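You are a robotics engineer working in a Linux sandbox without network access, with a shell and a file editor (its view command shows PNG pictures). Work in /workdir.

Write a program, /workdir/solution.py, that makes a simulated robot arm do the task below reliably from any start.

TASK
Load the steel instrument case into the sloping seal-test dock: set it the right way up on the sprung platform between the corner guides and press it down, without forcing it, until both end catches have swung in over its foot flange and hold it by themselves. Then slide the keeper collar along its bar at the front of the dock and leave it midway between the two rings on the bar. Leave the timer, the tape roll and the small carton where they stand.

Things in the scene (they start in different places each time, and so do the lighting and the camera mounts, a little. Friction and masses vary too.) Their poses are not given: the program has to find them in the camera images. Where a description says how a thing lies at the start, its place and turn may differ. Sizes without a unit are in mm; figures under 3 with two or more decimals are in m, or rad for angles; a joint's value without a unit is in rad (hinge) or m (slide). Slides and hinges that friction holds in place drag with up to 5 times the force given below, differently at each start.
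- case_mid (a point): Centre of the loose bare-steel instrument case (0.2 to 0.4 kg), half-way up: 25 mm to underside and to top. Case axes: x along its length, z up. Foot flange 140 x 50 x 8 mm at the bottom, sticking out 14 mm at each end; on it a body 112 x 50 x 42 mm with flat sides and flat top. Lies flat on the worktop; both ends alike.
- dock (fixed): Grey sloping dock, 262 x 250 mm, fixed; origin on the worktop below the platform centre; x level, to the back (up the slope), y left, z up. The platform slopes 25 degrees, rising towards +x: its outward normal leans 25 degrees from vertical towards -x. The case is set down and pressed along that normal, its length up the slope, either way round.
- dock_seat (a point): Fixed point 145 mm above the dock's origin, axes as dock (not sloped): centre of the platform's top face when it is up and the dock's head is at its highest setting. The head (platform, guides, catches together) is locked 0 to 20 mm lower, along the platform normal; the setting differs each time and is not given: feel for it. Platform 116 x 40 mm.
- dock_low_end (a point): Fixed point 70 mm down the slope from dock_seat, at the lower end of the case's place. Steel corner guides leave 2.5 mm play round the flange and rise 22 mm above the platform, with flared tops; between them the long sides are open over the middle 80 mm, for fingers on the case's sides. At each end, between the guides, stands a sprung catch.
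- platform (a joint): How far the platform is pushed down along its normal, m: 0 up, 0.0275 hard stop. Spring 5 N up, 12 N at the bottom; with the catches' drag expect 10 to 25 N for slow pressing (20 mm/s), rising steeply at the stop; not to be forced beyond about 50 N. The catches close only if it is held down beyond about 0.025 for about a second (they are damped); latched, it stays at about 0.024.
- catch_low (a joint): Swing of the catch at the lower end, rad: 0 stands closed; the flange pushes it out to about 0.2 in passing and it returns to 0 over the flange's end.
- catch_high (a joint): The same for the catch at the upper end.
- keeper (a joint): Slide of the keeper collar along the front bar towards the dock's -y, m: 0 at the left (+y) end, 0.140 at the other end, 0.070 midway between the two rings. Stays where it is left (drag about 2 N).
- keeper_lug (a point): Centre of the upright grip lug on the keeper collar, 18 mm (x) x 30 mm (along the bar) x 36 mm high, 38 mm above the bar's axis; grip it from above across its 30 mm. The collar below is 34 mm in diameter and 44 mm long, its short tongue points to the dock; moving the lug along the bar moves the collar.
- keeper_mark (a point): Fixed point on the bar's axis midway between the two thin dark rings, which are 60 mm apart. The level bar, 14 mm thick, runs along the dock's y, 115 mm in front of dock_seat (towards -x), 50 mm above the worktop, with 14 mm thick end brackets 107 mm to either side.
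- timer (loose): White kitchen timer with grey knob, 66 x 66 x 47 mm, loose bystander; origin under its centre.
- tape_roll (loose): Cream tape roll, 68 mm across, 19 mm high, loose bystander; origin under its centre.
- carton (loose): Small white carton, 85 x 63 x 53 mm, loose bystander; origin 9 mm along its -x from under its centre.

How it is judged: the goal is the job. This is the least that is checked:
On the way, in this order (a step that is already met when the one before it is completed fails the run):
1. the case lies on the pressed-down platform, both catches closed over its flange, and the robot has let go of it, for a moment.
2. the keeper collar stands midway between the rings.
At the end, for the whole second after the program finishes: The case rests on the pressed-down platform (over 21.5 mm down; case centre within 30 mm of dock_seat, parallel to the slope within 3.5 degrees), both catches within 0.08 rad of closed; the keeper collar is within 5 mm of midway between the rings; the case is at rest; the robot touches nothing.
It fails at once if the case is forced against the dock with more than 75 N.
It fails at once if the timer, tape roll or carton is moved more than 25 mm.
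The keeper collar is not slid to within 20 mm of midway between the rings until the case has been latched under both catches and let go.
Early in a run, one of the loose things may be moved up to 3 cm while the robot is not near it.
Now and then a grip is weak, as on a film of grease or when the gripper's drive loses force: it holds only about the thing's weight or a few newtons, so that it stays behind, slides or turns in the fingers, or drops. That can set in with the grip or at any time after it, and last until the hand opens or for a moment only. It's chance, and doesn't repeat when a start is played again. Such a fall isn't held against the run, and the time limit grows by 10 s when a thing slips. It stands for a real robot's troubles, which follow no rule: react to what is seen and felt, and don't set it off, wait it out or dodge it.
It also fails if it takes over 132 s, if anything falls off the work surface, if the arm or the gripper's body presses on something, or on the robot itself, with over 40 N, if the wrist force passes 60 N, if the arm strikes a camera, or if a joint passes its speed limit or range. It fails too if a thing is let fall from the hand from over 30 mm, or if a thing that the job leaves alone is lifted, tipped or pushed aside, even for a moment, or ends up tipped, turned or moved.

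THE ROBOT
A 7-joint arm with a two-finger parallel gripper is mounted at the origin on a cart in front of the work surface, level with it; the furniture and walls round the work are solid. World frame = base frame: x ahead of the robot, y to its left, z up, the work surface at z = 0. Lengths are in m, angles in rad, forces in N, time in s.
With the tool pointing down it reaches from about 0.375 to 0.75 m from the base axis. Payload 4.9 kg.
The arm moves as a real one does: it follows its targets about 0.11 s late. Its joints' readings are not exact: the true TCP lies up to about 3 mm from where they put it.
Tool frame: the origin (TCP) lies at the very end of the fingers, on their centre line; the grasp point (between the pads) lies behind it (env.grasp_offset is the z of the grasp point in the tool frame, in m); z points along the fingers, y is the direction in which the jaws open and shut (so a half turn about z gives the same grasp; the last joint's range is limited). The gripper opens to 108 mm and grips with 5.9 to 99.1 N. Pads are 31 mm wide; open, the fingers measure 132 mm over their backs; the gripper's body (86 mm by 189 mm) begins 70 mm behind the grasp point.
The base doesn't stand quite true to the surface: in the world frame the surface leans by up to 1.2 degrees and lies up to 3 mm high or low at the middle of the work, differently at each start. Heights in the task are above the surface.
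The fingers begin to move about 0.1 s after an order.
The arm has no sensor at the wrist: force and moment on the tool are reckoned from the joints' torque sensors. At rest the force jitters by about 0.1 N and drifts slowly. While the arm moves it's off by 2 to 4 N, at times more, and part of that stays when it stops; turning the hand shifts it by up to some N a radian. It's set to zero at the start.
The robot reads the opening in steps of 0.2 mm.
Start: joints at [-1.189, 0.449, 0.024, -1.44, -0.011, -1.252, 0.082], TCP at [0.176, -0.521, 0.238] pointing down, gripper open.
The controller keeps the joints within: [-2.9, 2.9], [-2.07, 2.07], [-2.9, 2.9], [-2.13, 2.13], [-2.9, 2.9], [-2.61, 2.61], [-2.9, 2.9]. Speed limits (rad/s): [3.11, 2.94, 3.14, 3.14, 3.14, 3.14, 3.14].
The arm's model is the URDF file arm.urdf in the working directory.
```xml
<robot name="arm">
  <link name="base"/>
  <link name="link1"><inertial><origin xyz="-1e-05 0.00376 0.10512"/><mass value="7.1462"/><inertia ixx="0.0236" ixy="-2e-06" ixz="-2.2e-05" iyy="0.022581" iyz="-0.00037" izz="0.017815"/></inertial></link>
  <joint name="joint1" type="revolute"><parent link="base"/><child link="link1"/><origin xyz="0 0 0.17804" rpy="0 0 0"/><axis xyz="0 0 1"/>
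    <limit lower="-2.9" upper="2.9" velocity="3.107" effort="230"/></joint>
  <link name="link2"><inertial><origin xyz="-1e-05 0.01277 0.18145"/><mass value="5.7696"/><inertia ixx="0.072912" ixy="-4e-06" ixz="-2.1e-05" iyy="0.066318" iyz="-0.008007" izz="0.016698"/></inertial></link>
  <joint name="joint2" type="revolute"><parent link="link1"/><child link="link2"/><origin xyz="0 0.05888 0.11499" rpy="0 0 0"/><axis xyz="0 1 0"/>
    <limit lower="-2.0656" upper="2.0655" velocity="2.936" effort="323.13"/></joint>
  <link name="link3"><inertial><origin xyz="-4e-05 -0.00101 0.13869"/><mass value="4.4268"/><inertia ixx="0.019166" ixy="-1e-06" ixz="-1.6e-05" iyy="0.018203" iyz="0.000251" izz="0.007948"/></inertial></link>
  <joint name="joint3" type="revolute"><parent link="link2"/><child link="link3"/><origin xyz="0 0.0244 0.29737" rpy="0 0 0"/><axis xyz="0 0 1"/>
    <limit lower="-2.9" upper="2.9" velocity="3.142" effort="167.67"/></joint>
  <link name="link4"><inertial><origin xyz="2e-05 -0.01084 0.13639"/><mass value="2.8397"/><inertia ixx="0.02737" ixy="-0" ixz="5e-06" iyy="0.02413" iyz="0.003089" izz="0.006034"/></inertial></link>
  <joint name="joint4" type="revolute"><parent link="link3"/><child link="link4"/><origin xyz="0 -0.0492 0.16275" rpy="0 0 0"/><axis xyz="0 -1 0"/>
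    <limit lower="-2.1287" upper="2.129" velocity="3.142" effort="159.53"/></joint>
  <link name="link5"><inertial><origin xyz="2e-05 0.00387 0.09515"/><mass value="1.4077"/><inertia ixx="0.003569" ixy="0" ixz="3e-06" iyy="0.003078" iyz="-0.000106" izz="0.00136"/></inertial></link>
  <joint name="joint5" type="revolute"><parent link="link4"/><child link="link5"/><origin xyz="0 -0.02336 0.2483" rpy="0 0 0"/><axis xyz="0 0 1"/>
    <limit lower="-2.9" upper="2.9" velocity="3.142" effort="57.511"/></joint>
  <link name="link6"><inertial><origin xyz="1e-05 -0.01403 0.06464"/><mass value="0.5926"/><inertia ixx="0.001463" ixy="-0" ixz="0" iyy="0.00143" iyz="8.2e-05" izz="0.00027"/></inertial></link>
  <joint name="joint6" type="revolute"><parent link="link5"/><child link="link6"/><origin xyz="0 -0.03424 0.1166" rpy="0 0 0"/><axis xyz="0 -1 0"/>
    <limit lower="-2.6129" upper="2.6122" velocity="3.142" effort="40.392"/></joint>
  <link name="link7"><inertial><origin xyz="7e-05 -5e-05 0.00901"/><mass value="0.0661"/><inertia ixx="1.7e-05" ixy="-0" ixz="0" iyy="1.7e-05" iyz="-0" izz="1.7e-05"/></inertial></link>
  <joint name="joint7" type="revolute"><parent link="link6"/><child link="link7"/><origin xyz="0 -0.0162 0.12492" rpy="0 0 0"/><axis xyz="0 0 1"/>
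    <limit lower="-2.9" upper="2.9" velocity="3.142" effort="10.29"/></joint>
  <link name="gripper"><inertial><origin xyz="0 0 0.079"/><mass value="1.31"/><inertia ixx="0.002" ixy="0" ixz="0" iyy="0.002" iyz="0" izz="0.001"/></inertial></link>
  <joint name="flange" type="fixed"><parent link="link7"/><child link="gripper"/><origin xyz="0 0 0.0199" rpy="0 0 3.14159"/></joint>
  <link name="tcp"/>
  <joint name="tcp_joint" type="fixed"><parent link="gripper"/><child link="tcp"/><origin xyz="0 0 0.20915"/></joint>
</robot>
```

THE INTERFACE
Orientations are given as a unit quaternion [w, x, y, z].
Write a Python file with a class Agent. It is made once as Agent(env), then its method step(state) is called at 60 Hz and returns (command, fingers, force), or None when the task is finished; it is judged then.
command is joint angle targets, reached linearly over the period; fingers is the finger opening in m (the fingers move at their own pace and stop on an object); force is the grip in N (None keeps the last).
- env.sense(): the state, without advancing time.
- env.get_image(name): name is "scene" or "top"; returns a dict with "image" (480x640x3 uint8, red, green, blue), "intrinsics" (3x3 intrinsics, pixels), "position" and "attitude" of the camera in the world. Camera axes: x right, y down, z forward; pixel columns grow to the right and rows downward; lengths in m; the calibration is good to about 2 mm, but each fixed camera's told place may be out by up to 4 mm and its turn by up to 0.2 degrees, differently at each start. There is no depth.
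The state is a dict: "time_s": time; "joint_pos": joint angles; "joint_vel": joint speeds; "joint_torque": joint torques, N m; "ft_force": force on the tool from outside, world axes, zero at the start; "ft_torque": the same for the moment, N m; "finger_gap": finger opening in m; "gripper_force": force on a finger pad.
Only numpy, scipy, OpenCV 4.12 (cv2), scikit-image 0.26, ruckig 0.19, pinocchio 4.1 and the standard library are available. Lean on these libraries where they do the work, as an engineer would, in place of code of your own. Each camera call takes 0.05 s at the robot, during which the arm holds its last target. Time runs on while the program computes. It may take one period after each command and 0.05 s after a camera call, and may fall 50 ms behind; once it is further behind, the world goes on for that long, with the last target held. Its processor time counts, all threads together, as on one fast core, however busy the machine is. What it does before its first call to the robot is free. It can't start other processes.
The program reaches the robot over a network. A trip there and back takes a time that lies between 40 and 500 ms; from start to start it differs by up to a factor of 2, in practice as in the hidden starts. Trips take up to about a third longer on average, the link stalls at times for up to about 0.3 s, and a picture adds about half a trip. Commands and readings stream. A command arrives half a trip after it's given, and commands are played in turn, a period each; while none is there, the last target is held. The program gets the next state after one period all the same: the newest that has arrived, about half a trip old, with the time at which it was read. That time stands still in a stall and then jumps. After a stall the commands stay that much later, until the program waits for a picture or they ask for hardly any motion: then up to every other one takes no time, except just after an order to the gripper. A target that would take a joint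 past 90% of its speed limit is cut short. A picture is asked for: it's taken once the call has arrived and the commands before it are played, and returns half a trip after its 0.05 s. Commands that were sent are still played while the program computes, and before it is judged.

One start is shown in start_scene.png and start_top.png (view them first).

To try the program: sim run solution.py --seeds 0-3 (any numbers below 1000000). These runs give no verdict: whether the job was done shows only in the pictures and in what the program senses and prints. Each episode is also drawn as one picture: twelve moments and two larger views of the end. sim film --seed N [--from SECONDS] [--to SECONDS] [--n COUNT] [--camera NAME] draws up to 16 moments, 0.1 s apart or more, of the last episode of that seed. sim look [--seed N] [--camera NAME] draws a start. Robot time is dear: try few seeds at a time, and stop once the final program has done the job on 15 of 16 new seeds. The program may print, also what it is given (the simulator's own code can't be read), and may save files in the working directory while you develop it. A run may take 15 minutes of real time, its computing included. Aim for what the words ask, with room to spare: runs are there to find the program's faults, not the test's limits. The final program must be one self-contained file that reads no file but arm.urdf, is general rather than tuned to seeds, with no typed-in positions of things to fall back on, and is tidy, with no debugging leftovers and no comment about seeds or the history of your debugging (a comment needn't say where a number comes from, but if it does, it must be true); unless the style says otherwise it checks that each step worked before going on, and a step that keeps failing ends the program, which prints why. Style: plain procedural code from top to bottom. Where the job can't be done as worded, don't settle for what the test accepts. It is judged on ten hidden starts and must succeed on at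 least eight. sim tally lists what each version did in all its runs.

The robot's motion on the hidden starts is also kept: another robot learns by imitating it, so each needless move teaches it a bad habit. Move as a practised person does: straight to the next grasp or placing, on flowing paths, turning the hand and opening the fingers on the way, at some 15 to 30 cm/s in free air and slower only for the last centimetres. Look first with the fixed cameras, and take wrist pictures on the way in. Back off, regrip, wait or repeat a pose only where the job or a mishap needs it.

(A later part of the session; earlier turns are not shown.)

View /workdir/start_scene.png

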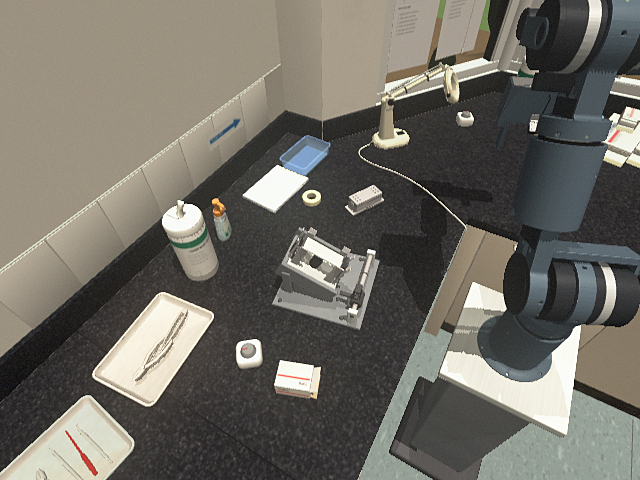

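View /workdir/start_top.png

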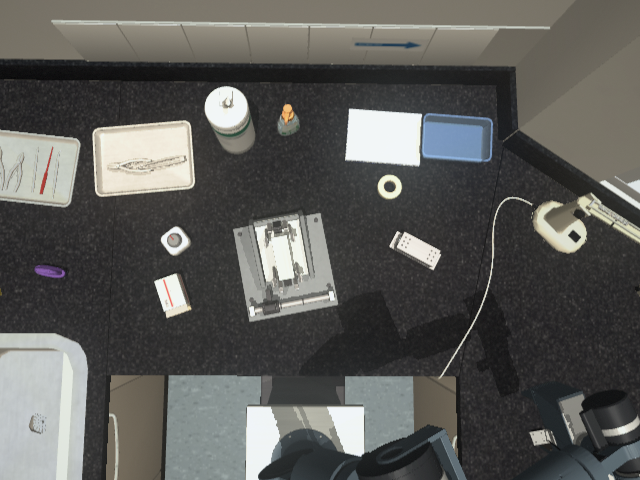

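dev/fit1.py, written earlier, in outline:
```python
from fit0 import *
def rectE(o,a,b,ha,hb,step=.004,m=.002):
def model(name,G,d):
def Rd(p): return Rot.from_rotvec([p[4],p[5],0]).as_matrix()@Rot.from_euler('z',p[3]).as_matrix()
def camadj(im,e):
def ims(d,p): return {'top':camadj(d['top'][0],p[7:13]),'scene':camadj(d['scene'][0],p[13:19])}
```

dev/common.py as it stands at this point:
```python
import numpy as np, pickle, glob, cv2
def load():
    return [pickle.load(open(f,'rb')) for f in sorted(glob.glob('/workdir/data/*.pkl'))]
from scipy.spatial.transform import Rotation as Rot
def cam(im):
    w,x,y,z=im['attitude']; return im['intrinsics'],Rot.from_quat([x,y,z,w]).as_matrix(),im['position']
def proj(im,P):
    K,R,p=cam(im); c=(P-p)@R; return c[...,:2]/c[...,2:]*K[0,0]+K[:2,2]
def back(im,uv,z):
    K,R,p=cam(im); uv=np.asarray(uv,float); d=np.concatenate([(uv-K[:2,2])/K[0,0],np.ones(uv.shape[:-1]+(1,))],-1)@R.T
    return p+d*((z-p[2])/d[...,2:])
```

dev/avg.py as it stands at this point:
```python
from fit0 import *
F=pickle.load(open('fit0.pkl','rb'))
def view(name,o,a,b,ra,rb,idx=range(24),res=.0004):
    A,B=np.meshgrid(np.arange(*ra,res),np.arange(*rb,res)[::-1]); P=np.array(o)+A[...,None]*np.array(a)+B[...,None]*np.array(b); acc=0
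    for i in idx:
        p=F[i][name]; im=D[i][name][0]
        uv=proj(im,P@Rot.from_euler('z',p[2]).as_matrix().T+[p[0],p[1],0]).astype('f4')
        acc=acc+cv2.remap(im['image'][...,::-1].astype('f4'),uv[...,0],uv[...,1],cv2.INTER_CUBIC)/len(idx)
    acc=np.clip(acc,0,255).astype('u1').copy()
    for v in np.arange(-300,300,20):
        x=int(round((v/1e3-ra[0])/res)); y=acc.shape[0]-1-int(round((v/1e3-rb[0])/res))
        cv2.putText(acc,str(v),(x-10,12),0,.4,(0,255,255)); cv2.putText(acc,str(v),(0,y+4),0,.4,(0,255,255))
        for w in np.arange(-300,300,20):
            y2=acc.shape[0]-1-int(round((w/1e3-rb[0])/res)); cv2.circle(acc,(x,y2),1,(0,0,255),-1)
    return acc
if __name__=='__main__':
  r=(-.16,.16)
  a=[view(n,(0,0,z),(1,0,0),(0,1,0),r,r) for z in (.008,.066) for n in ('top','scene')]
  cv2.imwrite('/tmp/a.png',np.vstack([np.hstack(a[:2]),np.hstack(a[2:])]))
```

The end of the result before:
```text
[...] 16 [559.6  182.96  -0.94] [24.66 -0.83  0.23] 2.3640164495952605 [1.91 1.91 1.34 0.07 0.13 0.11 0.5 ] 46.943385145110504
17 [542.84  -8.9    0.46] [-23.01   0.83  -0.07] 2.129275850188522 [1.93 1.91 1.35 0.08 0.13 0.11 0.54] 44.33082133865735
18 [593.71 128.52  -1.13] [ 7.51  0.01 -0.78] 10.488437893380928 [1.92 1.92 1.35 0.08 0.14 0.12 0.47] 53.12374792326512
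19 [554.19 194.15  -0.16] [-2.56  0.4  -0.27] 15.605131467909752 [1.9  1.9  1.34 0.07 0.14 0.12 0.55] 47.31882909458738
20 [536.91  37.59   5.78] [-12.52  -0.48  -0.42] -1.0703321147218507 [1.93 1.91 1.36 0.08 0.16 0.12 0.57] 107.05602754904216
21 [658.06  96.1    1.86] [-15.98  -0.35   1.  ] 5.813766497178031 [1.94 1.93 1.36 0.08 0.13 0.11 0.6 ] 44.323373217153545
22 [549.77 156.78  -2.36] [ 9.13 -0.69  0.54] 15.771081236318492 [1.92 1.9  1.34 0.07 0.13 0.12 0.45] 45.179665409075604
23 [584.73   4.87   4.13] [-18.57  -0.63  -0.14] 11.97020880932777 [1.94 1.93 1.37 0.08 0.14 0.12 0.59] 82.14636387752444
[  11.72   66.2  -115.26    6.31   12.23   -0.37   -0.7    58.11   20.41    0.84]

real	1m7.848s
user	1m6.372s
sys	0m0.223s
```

```bash
cd /workdir/dev; cat > avg1.py <<'E'
from fit1 import *
G,PS=pickle.load(open('fit1.pkl','rb'))
def view(name,o,a,b,ra,rb,idx=range(24),res=.00025,head=1):
    A,B=np.meshgrid(np.arange(*ra,res),np.arange(*rb,res)[::-1]); P=np.array(o)+A[...,None]*np.array(a)+B[...,None]*np.array(b); acc=0
    for i in idx:
        p=PS[i]; im=ims(D[i],p)[name]
        uv=proj(im,(P-head*p[6]*NN)@Rd(p).T+p[:3]).astype('f4')
        acc=acc+cv2.remap(im['image'][...,::-1].astype('f4'),uv[...,0],uv[...,1],cv2.INTER_CUBIC)/len(idx)
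    acc=np.clip(acc,0,255).astype('u1').copy()
    for v in np.arange(-300,300,10):
        x=int(round((v/1e3-ra[0])/res)); y=acc.shape[0]-1-int(round((v/1e3-rb[0])/res))
        cv2.putText(acc,str(v),(x-10,12),0,.4,(0,255,255)); cv2.putText(acc,str(v),(0,y+4),0,.4,(0,255,255))
        for w in np.arange(-300,300,10):
            y2=acc.shape[0]-1-int(round((w/1e3-rb[0])/res)); cv2.circle(acc,(x,y2),1,(0,0,255),-1)
    return acc
if __name__=='__main__':
  r=(-.11,.11);q=(-.06,.06)
  a=[view('top',SEAT+h*NN,U,Y,r,q) for h in (0,.022)]+[view('scene',SEAT+h*NN,U,Y,r,q) for h in (0,.022)]+[view('scene',SEAT+y*Y,U,NN,r,q) for y in (-.0275,.031)]
  cv2.imwrite('/tmp/a.png',np.vstack([np.hstack(a[k:k+2]) for k in (0,2,4)]))
E
python3 avg1.py
```

View /tmp/a.png

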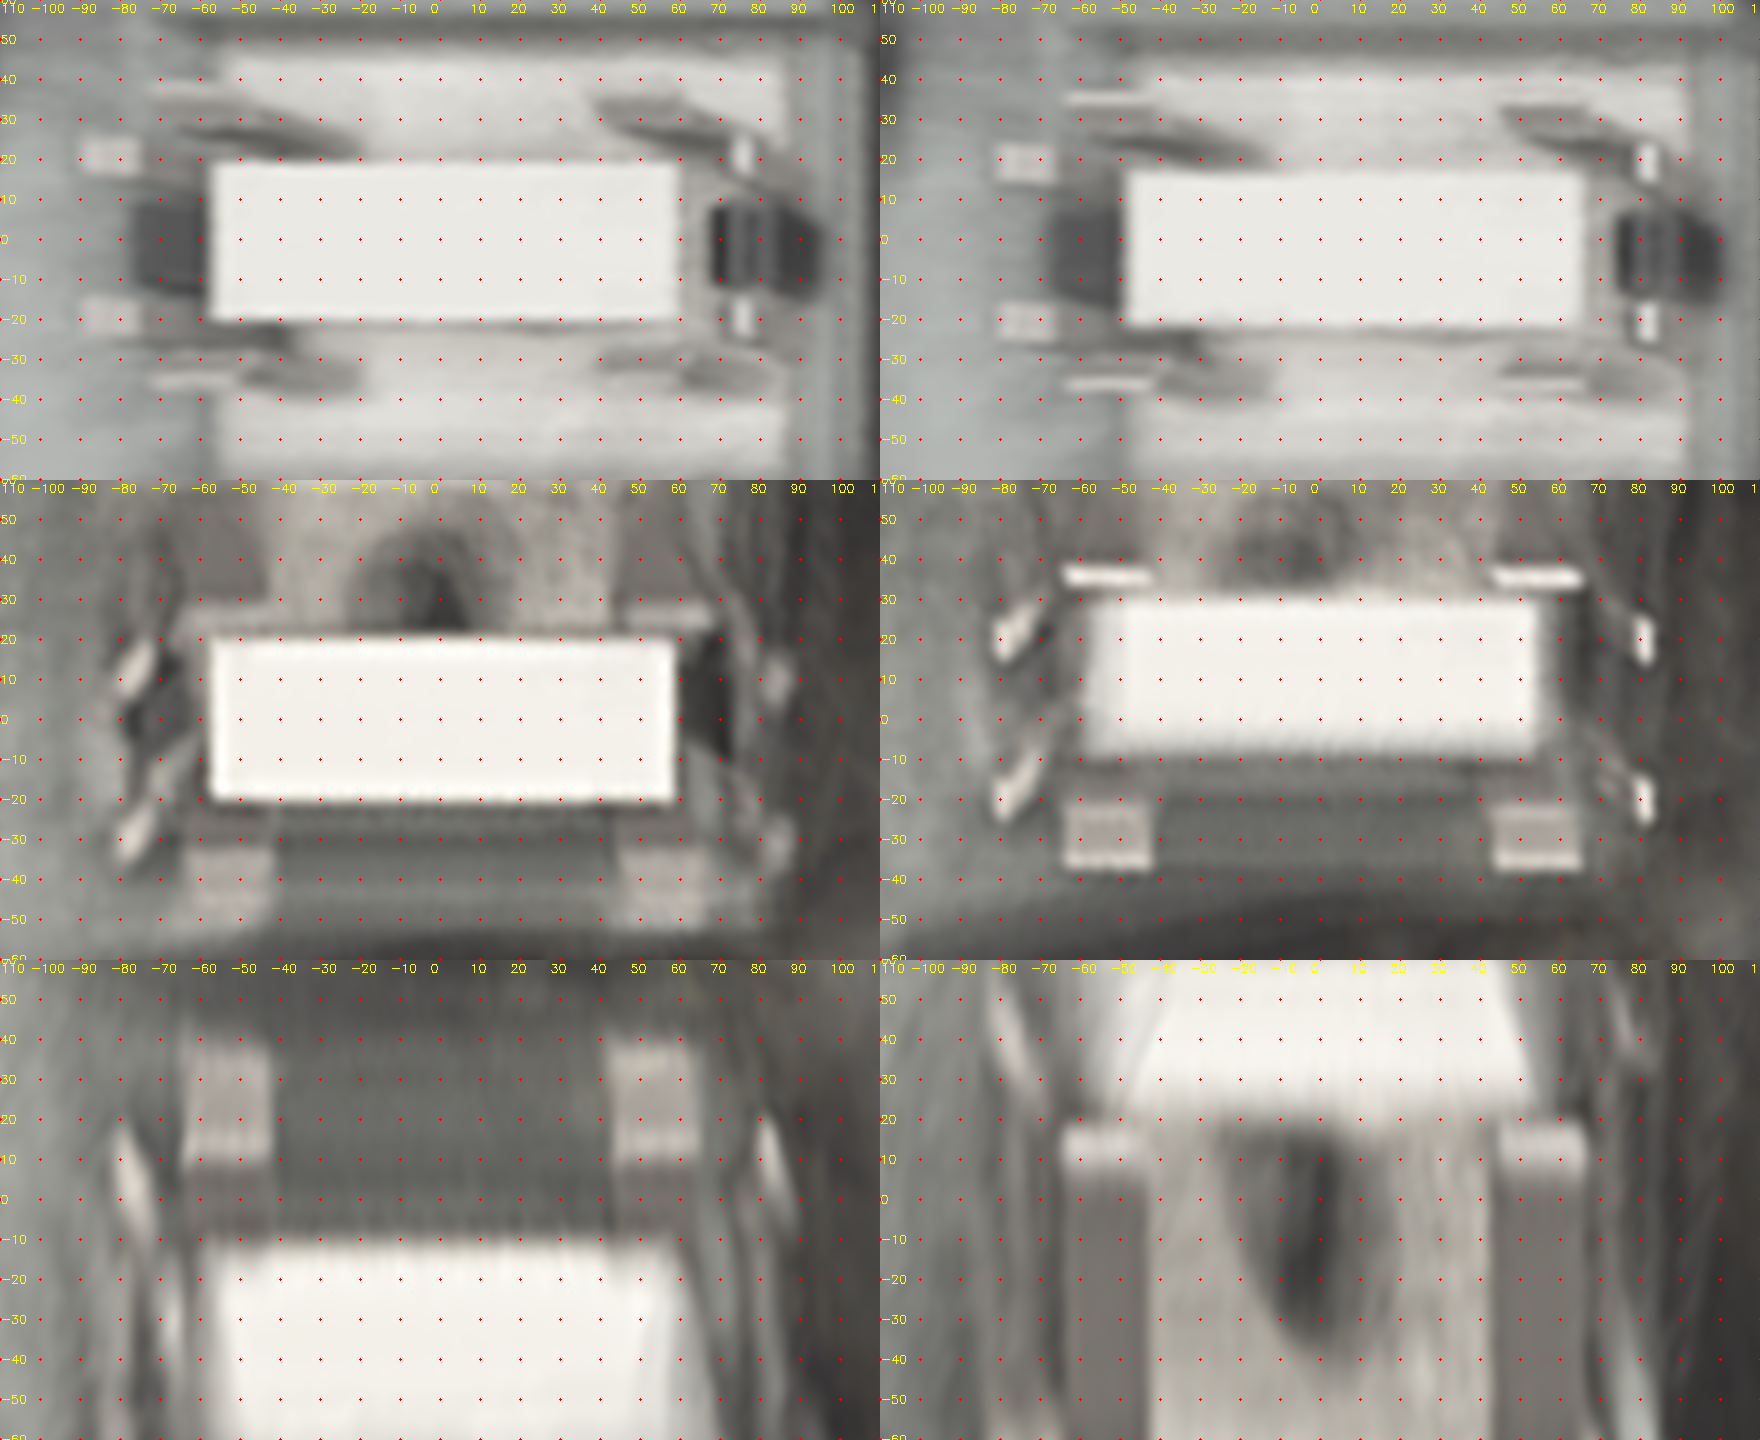

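```bash
cd /workdir/dev; cat > p1.py <<'E'
"""Load the instrument case into the sloping dock, latch it, then centre the keeper collar.

The job is the generator `run`, near the end of the file; it yields one command per period.
Poses are 4x4 matrices in the world frame; lengths are in m, angles in rad, forces in N.
"""
from types import SimpleNamespace

import cv2
import numpy as np
import pinocchio as pin
import ruckig
from scipy.interpolate import BSpline
from scipy.ndimage import map_coordinates
from scipy.optimize import least_squares

cv2.setNumThreads(1)

DT = 1 / 60
X, Y, Z = np.eye(3)

# Dock, in its own frame. Plate and bracket sizes were measured in camera pictures.
SLOPE = np.radians(25)
UPHILL = np.array([np.cos(SLOPE), 0, np.sin(SLOPE)])
NORMAL = np.array([-np.sin(SLOPE), 0, np.cos(SLOPE)])
SEAT = np.array([0, 0, 0.145])
PLATE_FRONT, PLATE_BACK, PLATE_SIDE, PLATE_TOP = -0.1430, 0.1182, 0.1243, 0.012
BRACKET_Y, BRACKET_TOP = 0.107, 0.066
BAR = np.array([-0.115, 0, 0.050])
LUG_ABOVE_BAR = 0.038
GUIDE_HEIGHT = 0.022
STOP_DEPTH, LATCHED_DEPTH = 0.0275, 0.024

# Case: half sizes, about its centre.
BODY_X, FLANGE_X, CASE_Y, CASE_Z = 0.056, 0.070, 0.025, 0.025
FLANGE_TOP = -0.017


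class Failure(Exception):
    """A step cannot be completed; the message says why."""


# ---------------------------------------------------------------- geometry

def pose(position=(0, 0, 0), turn=(0, 0, 0)):
    """Pose from a position and a rotation vector."""
    T = np.eye(4)
    T[:3, :3] = pin.exp3(np.asarray(turn, float))
    T[:3, 3] = position
    return T


def moved(T, shift):
    """T shifted by a world vector."""
    return pose(shift) @ T


def apply(T, points):
    return points @ T[:3, :3].T + T[:3, 3]


def between(A, B):
    """B as seen from A."""
    return np.linalg.inv(A) @ B


def angle_between(A, B):
    return np.linalg.norm(pin.log3(A[:3, :3].T @ B[:3, :3]))


def platform_pose(dock, depth):
    """Centre of the platform's top, `depth` below dock_seat: x up the slope, z the normal."""
    return dock @ pose(SEAT - depth * NORMAL, -SLOPE * Y)


# ---------------------------------------------------------------- vision

def take_picture(env, name, camera_error=np.zeros(6)):
    shot = env.get_image(name)
    w, x, y, z = shot["attitude"]
    gray = cv2.GaussianBlur(shot["image"].astype(np.float32).mean(axis=2), (0, 0), 0.5)
    view = SimpleNamespace(name=name, gray=gray, K=shot["intrinsics"], p=shot["position"],
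                           R=pin.Quaternion(w, x, y, z).normalized().matrix())
    return corrected(view, camera_error)


def corrected(view, error):
    """The view with its camera shifted by error[:3] and turned by error[3:]."""
    return SimpleNamespace(name=view.name, gray=view.gray, K=view.K,
                           p=view.p + error[:3], R=pin.exp3(error[3:]) @ view.R)


def project(view, points):
    c = (points - view.p) @ view.R
    return c[..., :2] / c[..., 2:] * np.diag(view.K)[:2] + view.K[:2, 2]


def edge(a, b, inward, step=0.004):
    """Samples of a straight edge, shape (n, 3, 3): each a point, a second point just along
    the edge, and a third just inside the face that the edge bounds."""
    a, b = np.array(a, float), np.array(b, float)
    length = np.linalg.norm(b - a)
    count = max(2, round(length / step))
    points = a + np.outer((np.arange(count) + 0.5) / count, b - a)
    return np.stack([points, points + (b - a) / length * 1e-3, points + inward * 1e-3], axis=1)


def rectangle(centre, u, v, half_u, half_v, trim=0.002):
    """The four edges of a rectangle, short of its corners."""
    return np.concatenate([
        edge(centre + s * a * half_a - b * (half_b - trim),
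             centre + s * a * half_a + b * (half_b - trim), -s * a)
        for a, b, half_a, half_b in ((u, v, half_u, half_v), (v, u, half_v, half_u))
        for s in (-1, 1)])


def edge_directions(view, edges):
    """Pixel, unit tangent and unit inward normal of each edge sample."""
    pixel, ahead, inside = np.moveaxis(project(view, edges), 1, 0)
    tangent = ahead - pixel
    tangent /= np.linalg.norm(tangent, axis=1, keepdims=True)
    normal = tangent[:, ::-1] * [-1, 1]
    normal *= np.sign(np.sum((inside - pixel) * normal, axis=1, keepdims=True))
    return pixel, tangent, normal


def find_steps(view, edges, reach):
    """The strongest step to brighter within `reach` pixels across each edge sample:
    its pixel, the direction searched, and whether it is distinct."""
    pixel, tangent, normal = edge_directions(view, edges)
    offsets = np.arange(-reach - 1, reach + 1.01, 0.25)
    grid = (pixel[:, None, None] + normal[:, None, None] * offsets[:, None, None]
            + tangent[:, None, None] * np.array([[-1], [0], [1]]))
    profile = map_coordinates(view.gray, [grid[..., 1], grid[..., 0]], order=1).mean(axis=2)
    rise = profile[:, 6:] - profile[:, :-6]
    rows, best = np.arange(len(rise)), rise[:, 1:-1].argmax(axis=1) + 1
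    before, peak, after = (rise[rows, best + k] for k in (-1, 0, 1))
    fine = np.clip(0.5 * (before - after) / np.minimum(before - 2 * peak + after, -1e-6), -1, 1)
    found = pixel + normal * (offsets[best + 3] + 0.25 * fine)[:, None]
    return found, normal, (peak > 8) & (peak >= np.maximum(before, after))


def fit_edges(model, start, spread, reaches):
    """Fit parameters so that model(parameters), a list of (view, edges), lies on the pictures'
    edges; `spread` is how far each may be from `start`. Also gives the share of edges matched."""
    def misses(x, steps):
        return np.concatenate([
            np.where(distinct, np.sum((project(view, edges[:, 0]) - found) * normal, axis=1), 9.0)
            for (view, edges), (found, normal, distinct) in zip(model(x), steps)])

    def residuals(x, steps, scale):
        miss = misses(x, steps) / scale
        return np.r_[np.sign(miss) * np.sqrt(np.log1p(miss ** 2)), (x - start) / spread]

    x = start
    for reach in reaches:
        steps = [find_steps(view, edges, reach) for view, edges in model(x)]
        x = least_squares(residuals, x, args=(steps, 0.2 * reach), x_scale=spread, max_nfev=5).x
    return x, np.mean(np.abs(misses(x, steps)) < 0.7)


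def search_outline(view, outline, height, yaws, allowed, cell=0.004):
    """Slide and turn a level outline over the arm's reach at the given height.
    Gives the best (x, y, yaw) among the places for which allowed(points) holds."""
    margin = int(np.linalg.norm(outline[:, 0, :2], axis=1).max() / cell) + 2
    xs, ys = np.arange(0.1, 0.92, cell), np.arange(-0.75, 0.75, cell)
    grid = np.stack(np.meshgrid(xs, ys, [height], indexing="ij"), axis=-1)[:, :, 0]
    plan = cv2.remap(view.gray, project(view, grid).astype(np.float32), None, cv2.INTER_LINEAR)
    plan = np.log(cv2.GaussianBlur(plan, (0, 0), 1.0) + 10)
    gx, gy = np.gradient(plan)
    strength = np.hypot(gx, gy) + 0.06
    gx, gy = gx / strength, gy / strength
    centres = grid[margin:-margin, margin:-margin]
    rows, columns = centres.shape[:2]
    mask = allowed(centres)
    best = (-np.inf, None)
    for yaw in yaws:
        turned = apply(pose(turn=yaw * Z), outline)
        cells = np.rint(turned[:, 0, :2] / cell).astype(int) + margin
        inwards = np.round((turned[:, 2, :2] - turned[:, 0, :2]) * 1e3, 3).tolist()
        slopes = {d: d[0] * gx + d[1] * gy for d in set(map(tuple, inwards))}
        score = np.zeros((rows, columns), np.float32)
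        for (i, j), d in zip(cells, inwards):
            score += slopes[tuple(d)][i:i + rows, j:j + columns]
        score[~mask] = -np.inf
        i, j = np.unravel_index(score.argmax(), score.shape)
        if score[i, j] > best[0]:
            best = (score[i, j], (*centres[i, j, :2], yaw))
    return best[1]


def within_reach(points):
    radius = np.linalg.norm(points[..., :2], axis=-1)
    return (radius > 0.3) & (radius < 0.8)


def plate_edges(step):
    """The base plate's outline, without the stretch of its back that the housing overhangs."""
    front, back, side, top = PLATE_FRONT, PLATE_BACK, PLATE_SIDE, PLATE_TOP
    edges = [edge((front, -0.12, top), (front, 0.12, top), X, step)]
    for s in (-1, 1):
        edges.append(edge((front + 0.005, s * side, top), (back - 0.005, s * side, top), -s * Y, step))
        edges.append(edge((back, s * 0.088, top), (back, s * 0.12, top), -X, step / 2))
    return np.concatenate(edges)


def hidden_by(view, points, box_pose, low, high):
    """Which points have the box (corners low, high in its own frame) between them and the camera."""
    to_box = np.linalg.inv(box_pose)
    eye = apply(to_box, view.p)
    ray = apply(to_box, points) - eye
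    a, b = (np.array(low) - eye) / ray, (np.array(high) - eye) / ray
    enter, leave = np.minimum(a, b).max(axis=1), np.maximum(a, b).min(axis=1)
    return (enter < leave) & (enter < 1)


def find_dock(top, scene):
    """The dock's pose, the head's setting and each camera's error, fitted to both pictures."""
    x, y, yaw = search_outline(top, plate_edges(0.016), PLATE_TOP,
                               np.radians(np.arange(-45, 46, 3)), within_reach)
    rough = pose((x, y, 0), yaw * Z)
    frame = np.concatenate([plate_edges(0.007)] + [
        rectangle(np.array([BAR[0], s * BRACKET_Y, BRACKET_TOP]), X, Y, 0.0123, 0.0063) for s in (-1, 1)])
    platform = rectangle(np.zeros(3), X, Y, 0.058, 0.0204, trim=0.008)
    inward = platform[:, 2] - platform[:, 0]
    ends, between_guides = np.abs(inward[:, 0]) > 0, np.abs(platform[:, 0, 0]) < 0.036
    parts = [(top, frame, platform[ends]),
             (scene, frame[~hidden_by(scene, apply(rough, frame[:, 0]), rough,
                                      (-0.06, -0.075, 0), (0.11, 0.075, 0.12))],
              platform[ends | between_guides])]

    def model(p):
        dock = rough @ pose(p[:3], p[3:6])
        head = platform_pose(dock, p[6])
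        return [(corrected(view, error), np.concatenate([apply(dock, fixed), apply(head, moving)]))
                for (view, fixed, moving), error in zip(parts, p[7:].reshape(2, 6))]

    start = np.r_[np.zeros(6), 0.01, np.zeros(12)]
    camera_spread = [0.002] * 3 + [0.0015] * 3
    spread = np.r_[0.05, 0.05, 0.0025, 0.012, 0.012, 0.1, 0.008, camera_spread, camera_spread]
    p, matched = fit_edges(model, start, spread, (5, 3, 2, 1.5))
    print('dock',np.round(p[:7]*1e3,1),round(matched,2))
    if matched < 0.5:
        raise Failure("the dock is not recognised in the pictures")
    return rough @ pose(p[:3], p[3:6]), np.clip(p[6], 0, 0.02), {"top": p[7:13], "scene": p[13:]}


def case_edges(view, case):
    """The edges of the case's upward faces that the camera can see, in the case's frame."""
    edges = [rectangle(CASE_Z * Z, X, Y, BODY_X, CASE_Y)]
    for s in (-1, 1):
        edges.append(edge((s * FLANGE_X, -0.023, FLANGE_TOP), (s * FLANGE_X, 0.023, FLANGE_TOP), -s * X))
        for side in (-1, 1):
            edges.append(edge((s * 0.060, side * CASE_Y, FLANGE_TOP),
                              (s * 0.068, side * CASE_Y, FLANGE_TOP), -side * Y))
    edges = np.concatenate(edges)
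    body = np.array([BODY_X + 0.003, CASE_Y + 0.001, CASE_Z - 0.001])
    return edges[~hidden_by(view, apply(case, edges[:, 0]), case, -body, body) | (edges[:, 0, 2] > 0)]


def find_case(view, dock, near=None):
    """The pose of the case lying flat on the worktop, or None if it is not seen."""
    def allowed(points):
        local = apply(np.linalg.inv(dock), points)
        off_dock = (np.abs(local[..., 1]) > 0.14) | (local[..., 0] < -0.155) | (local[..., 0] > 0.135)
        if near is None:
            return off_dock & within_reach(points)
        return off_dock & (np.linalg.norm(points - near[:3, 3], axis=-1) < 0.06)

    outline = rectangle(np.zeros(3), X, Y, BODY_X, CASE_Y)[::2]
    x, y, yaw = search_outline(view, outline, dock[2, 3] + 2 * CASE_Z,
                               np.radians(np.arange(0, 180, 6)), allowed)
    local = between(dock, pose((x, y, 2 * CASE_Z), yaw * Z))
    rough = dock @ pose((*local[:2, 3], CASE_Z), np.arctan2(local[1, 0], local[0, 0]) * Z)
    edges = case_edges(view, rough)

    def placed(p):
        return rough @ pose((p[0], p[1], 0), p[2] * Z)

    p, matched = fit_edges(lambda p: [(view, apply(placed(p), edges))],
                           np.zeros(3), np.array([0.02, 0.02, 0.2]), (4, 2.5, 1.5))
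    print('case',view.name,np.round(p*1e3,1),round(matched,2))
    return placed(p) if matched > 0.3 else None
E
cat > t1.py <<'E'
from p1 import *
from common import load
import time,pickle
np.set_printoptions(suppress=True,precision=1,linewidth=200)
class Env:
    def __init__(s,d): s.d=d
    def get_image(s,n): return s.d[n][0]
R=[];tiles=[]
def draw(v,im,E,c,r=40,k=6):
    c=project(v,c).astype(int); t=cv2.resize(np.ascontiguousarray(im[c[1]-r:c[1]+r,c[0]-r:c[0]+r,::-1]),None,fx=k,fy=k,interpolation=cv2.INTER_CUBIC)
    for u in (project(v,E[:,0])-c+r+.5)*k-.5: cv2.circle(t,tuple(np.rint(u).astype(int)),1,(0,0,255),-1)
    return t
if __name__=='__main__':
 for i,d in enumerate(load()):
    e=Env(d); t0=time.process_time(); top,sc=take_picture(e,'top'),take_picture(e,'scene')
    dock,h,err=find_dock(top,sc); t1=time.process_time()
    top,sc=corrected(top,err['top']),corrected(sc,err['scene'])
    c=find_case(top,dock); t2=time.process_time(); c2=find_case(sc,dock,c)
    b=between(c,c2); print(i,round(t1-t0,2),round(t2-t1,2),c[:3,3]*1e3,between(dock,c)[:2,3]*1e3,'diff',b[:3,3]*1e3,np.degrees(np.arctan(b[1,0]/b[0,0])))
    R.append((dock,h,err,c,c2))
    tiles+=[draw(v,d[v.name][0]['image'],apply(k,case_edges(v,k)),k[:3,3],32,4) for v,k in ((top,c),(sc,c2))]
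 pickle.dump(R,open('r.pkl','wb'))
 cv2.imwrite('/tmp/a.png',np.vstack([np.hstack(tiles[k:k+8]) for k in range(0,48,8)]))
E
python3 t1.py
```

View /tmp/a.png

```text
dock [-8.2  1.3  4.  10.6  7.2  9.2  6.3] 0.98
case top [ 2.   0.3 22.6] 0.65
case scene [-1.6 -2.1 25.3] 0.98
0 0.38 0.11 [513.7 -92.8  27.3] [ -91.  -220.9] diff [14. -0.  0.] 0.15538100915032518
dock [ -5.    2.5   0.9  11.2   3.4 -15.2   0.8] 0.98
case top [-3.6 -1.4  0.4] 0.92
case scene [ 0.3 -1.3 -0.4] 0.95
1 0.35 0.07 [ 524.7 -179.8   23.3] [ -49.3 -248.3] diff [0. 1. 0.] -0.0470262355056062
dock [ 3.3 -1.5 -2.8  0.8 18.9 16.2  3.4] 0.95
case top [ 2.6  1.9 -7.5] 0.91
case scene [  3.2   2.1 -14.2] 1.0
2 0.19 0.07 [ 507.9 -318.8   25.3] [-179.5 -305.6] diff [0.6 0.3 0. ] -0.3859483532243898
dock [  3.4   1.8  -1.3 -11.5 -12.8 -20.5   3.1] 0.96
case top [-3.4 -0.6 96.2] 0.74
case scene [ -0.4   0.4 -12.9] 1.0
3 0.2 0.07 [ 451.9 -202.3   22.7] [-267.1 -216.8] diff [-12.9  -1.2   0. ] -0.2514530778713524
dock [-2.8  1.2  1.3 18.8 -1.7 25.6 18. ] 0.93
case top [ 3.6 -1.8 14.4] 0.9
case scene [-3.9 -4.1 14.4] 1.0
4 0.2 0.07 [ 486.8 -114.4   21.2] [ -79.3 -263.8] diff [ 0.3 -0.6  0. ] 0.0008373750507761404
dock [  1.4   1.8   0.4  -9.4  19.6 -25.4   9.9] 0.96
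case top [ 3.7  0.7 -8.5] 0.89
case scene [ 4.4 -0.4 -6.1] 1.0
5 0.2 0.07 [ 529.4 -163.1   28.7] [ -49.6 -247.6] diff [ 0.7 -1.1  0. ] 0.140847288998678
dock [ 2.3  4.   2.6 -2.  18.4 -4.   6. ] 0.97
case top [  0.7   0.3 -15.4] 1.0
case scene [-0.5  1.4 -8.8] 1.0
6 0.23 0.08 [ 591.1 -337.5   27.8] [  33.8 -379.4] diff [ 2.4 -0.4  0. ] 0.37957718276806973
dock [  2.4   3.2  -0.7  12.8   7.8 -18.2  -1. ] 0.93
case top [ 3.4  1.1 18. ] 0.89
case scene [-4.   2.4 17.6] 1.0
7 0.22 0.08 [ 401.9 -178.7   19.9] [  -8.7 -355.8] diff [ 0.2 -1.2  0. ] -0.022172794395009878
dock [-2.2  3.7 -1.7 -8.1 17.4 22.3 12.3] 0.98
case top [ -2.3   0.7 -39.1] 0.91
case scene [  1.5   0.6 -43.1] 1.0
8 0.17 0.06 [ 597.2 -193.8   25.1] [  -7.4 -217.6] diff [-0.2  0.3  0. ] -0.23078366989519117
dock [ -3.3   2.9   1.8   5.4  17.5 -14.1  16.3] 0.99
case top [-0.1 -2.3 19. ] 0.9
case scene [-1.4 -0.9 20.7] 0.98
9 0.19 0.06 [ 477.4 -351.1   23.9] [  23.9 -460.8] diff [ 1.  -1.9 -0. ] 0.10043262468421486
dock [ 3.7  1.6 -0.4 -7.1  8.1 17.8 10.7] 0.97
case top [5.9 1.9 0.2] 0.91
case scene [ 1.7  1.9 -8. ] 1.0
10 0.22 0.08 [ 539.9 -297.6   28.3] [ -64.8 -443.6] diff [ 1.4  1.4 -0. ] -0.46796288779306083
dock [-0.2  5.7  0.1 -7.4 -6.7 10.1  9.8] 0.89
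case top [  7.3   0.8 -30.4] 0.96
case scene [  3.8   1.  -41.5] 0.87
11 0.22 0.08 [ 408.4 -131.9   26.6] [ -26.6 -224.5] diff [ 0.2 -1.4  0. ] -0.6351447822435624
dock [ -1.7  -0.9  -1.6 -16.6  -8.8   4.3   1.2] 0.97
case top [  5.7  -0.3 -38.1] 0.89
case scene [  6.3  -1.1 -36.9] 1.0
12 0.22 0.08 [ 536.6 -201.9   29.2] [ -64.  -386.6] diff [ 0.6 -0.8  0. ] 0.07211376327937669
dock [ 1.2 -0.4  0.2 -9.4 -1.8 22.9  3.8] 0.92
case top [  4.    1.2 -44.8] 0.88
case scene [  0.7  -1.7 -46.4] 0.85
13 0.23 0.08 [ 424.4 -332.4   26.8] [-237.6 -216.2] diff [-0.2 -0.2  0. ] -0.09237061083192435
dock [-3.   2.5  2.4  1.2 13.9 25.   7.8] 0.99
case top [  1.8   2.1 -78.5] 0.6
case scene [-0.2 -1.6 26. ] 1.0
14 0.22 0.09 [ 385.2 -275.2   28.3] [-109.2 -458.4] diff [10.5 -1.6  0. ] -0.01166950471249359
dock [ -0.9  -4.1  -1.5  19.5   4.1 -26.6  16.9] 0.98
case top [-6.7 -4.2 58.3] 0.92
case scene [  0.2 -10.4  63.4] 1.0
15 0.23 0.08 [ 594.9 -335.3   13.4] [ 149.5 -486.8] diff [ 0.5 -0.   0. ] 0.2938605365394509
dock [  5.5   3.5  -0.5 -10.3  11.7  11.3   2.4] 0.98
case top [ -4.5   2.7 -51.2] 0.93
case scene [ -1.6   8.1 -48.7] 1.0
16 0.2 0.07 [ 507.4 -251.6   31. ] [-229.2 -373.8] diff [-1.2  1.3  0. ] 0.1408470724860628
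dock [ 2.1  2.6  0.8 14.4  7.1 17.2  1.9] 0.98
case top [  2.8   2.2 -49.5] 0.91
case scene [ -5.7   2.6 -46.6] 1.0
17 0.21 0.08 [ 460.5 -340.9   20.5] [  53.9 -337.9] diff [ 0.3 -1.9 -0. ] 0.16670943957491832
dock [ -2.4  -0.6  -0.6  -0.9 -13.9 -25.7  10.5] 0.95
case top [  3.6   2.1 -15. ] 0.92
case scene [ -2.4  -2.8 -18.3] 1.0
18 0.2 0.07 [ 487.2 -278.8   22.4] [-158.7 -390.4] diff [0.2 1.5 0. ] -0.19088404867953826
dock [-1.7  0.3  0.2  8.2 -4.6  7.8 15.7] 0.98
case top [-3.2  1.3 32.7] 0.67
case scene [-4.   0.7 36.5] 1.0
19 0.2 0.07 [ 474.  -112.7   22.3] [ -66.4 -310.2] diff [-15.2  -0.6   0. ] 0.21463837772845756
dock [-4.7  7.2  6.4 -9.7 -6.6 -9.3 -1.2] 0.9
case top [  3.3   1.8 -30.4] 0.89
case scene [  3.6   0.6 -32.4] 0.89
20 0.2 0.07 [ 455.4 -206.5   33.7] [ -26.3 -256.6] diff [ 0.3 -1.2  0. ] -0.11596771231399666
dock [ -1.5  -2.    2.3 -10.1  17.5 -17.5   5.7] 0.98
case top [ 4.8  0.1 -9.7] 0.93
case scene [  2.8   2.3 -11.6] 1.0
21 0.25 0.08 [ 563.2 -214.8   30.7] [  -5.9 -325.6] diff [ 1.  -0.5 -0. ] -0.11067359964315192
dock [-1.7  3.5 -2.  -9.3 12.9  2.2 15.7] 0.98
case top [ 0.5  0.4 61.6] 0.55
case scene [  0.4   2.4 -43.5] 1.0
22 0.27 0.1 [ 479.9 -125.6   27. ] [-114.3 -268.4] diff [14.1  0.6  0. ] -0.016426256129877043
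dock [ -5.5   5.9   4.7 -10.7  -4.9 -10.1  12.2] 0.93
case top [ -3.    0.  -17.7] 1.0
case scene [ -1.    3.5 -23.6] 0.84
23 0.23 0.08 [ 613.3 -271.4   33. ] [ 115.5 -253.4] diff [ 0.3 -0.2  0. ] -0.3372434932319025
```

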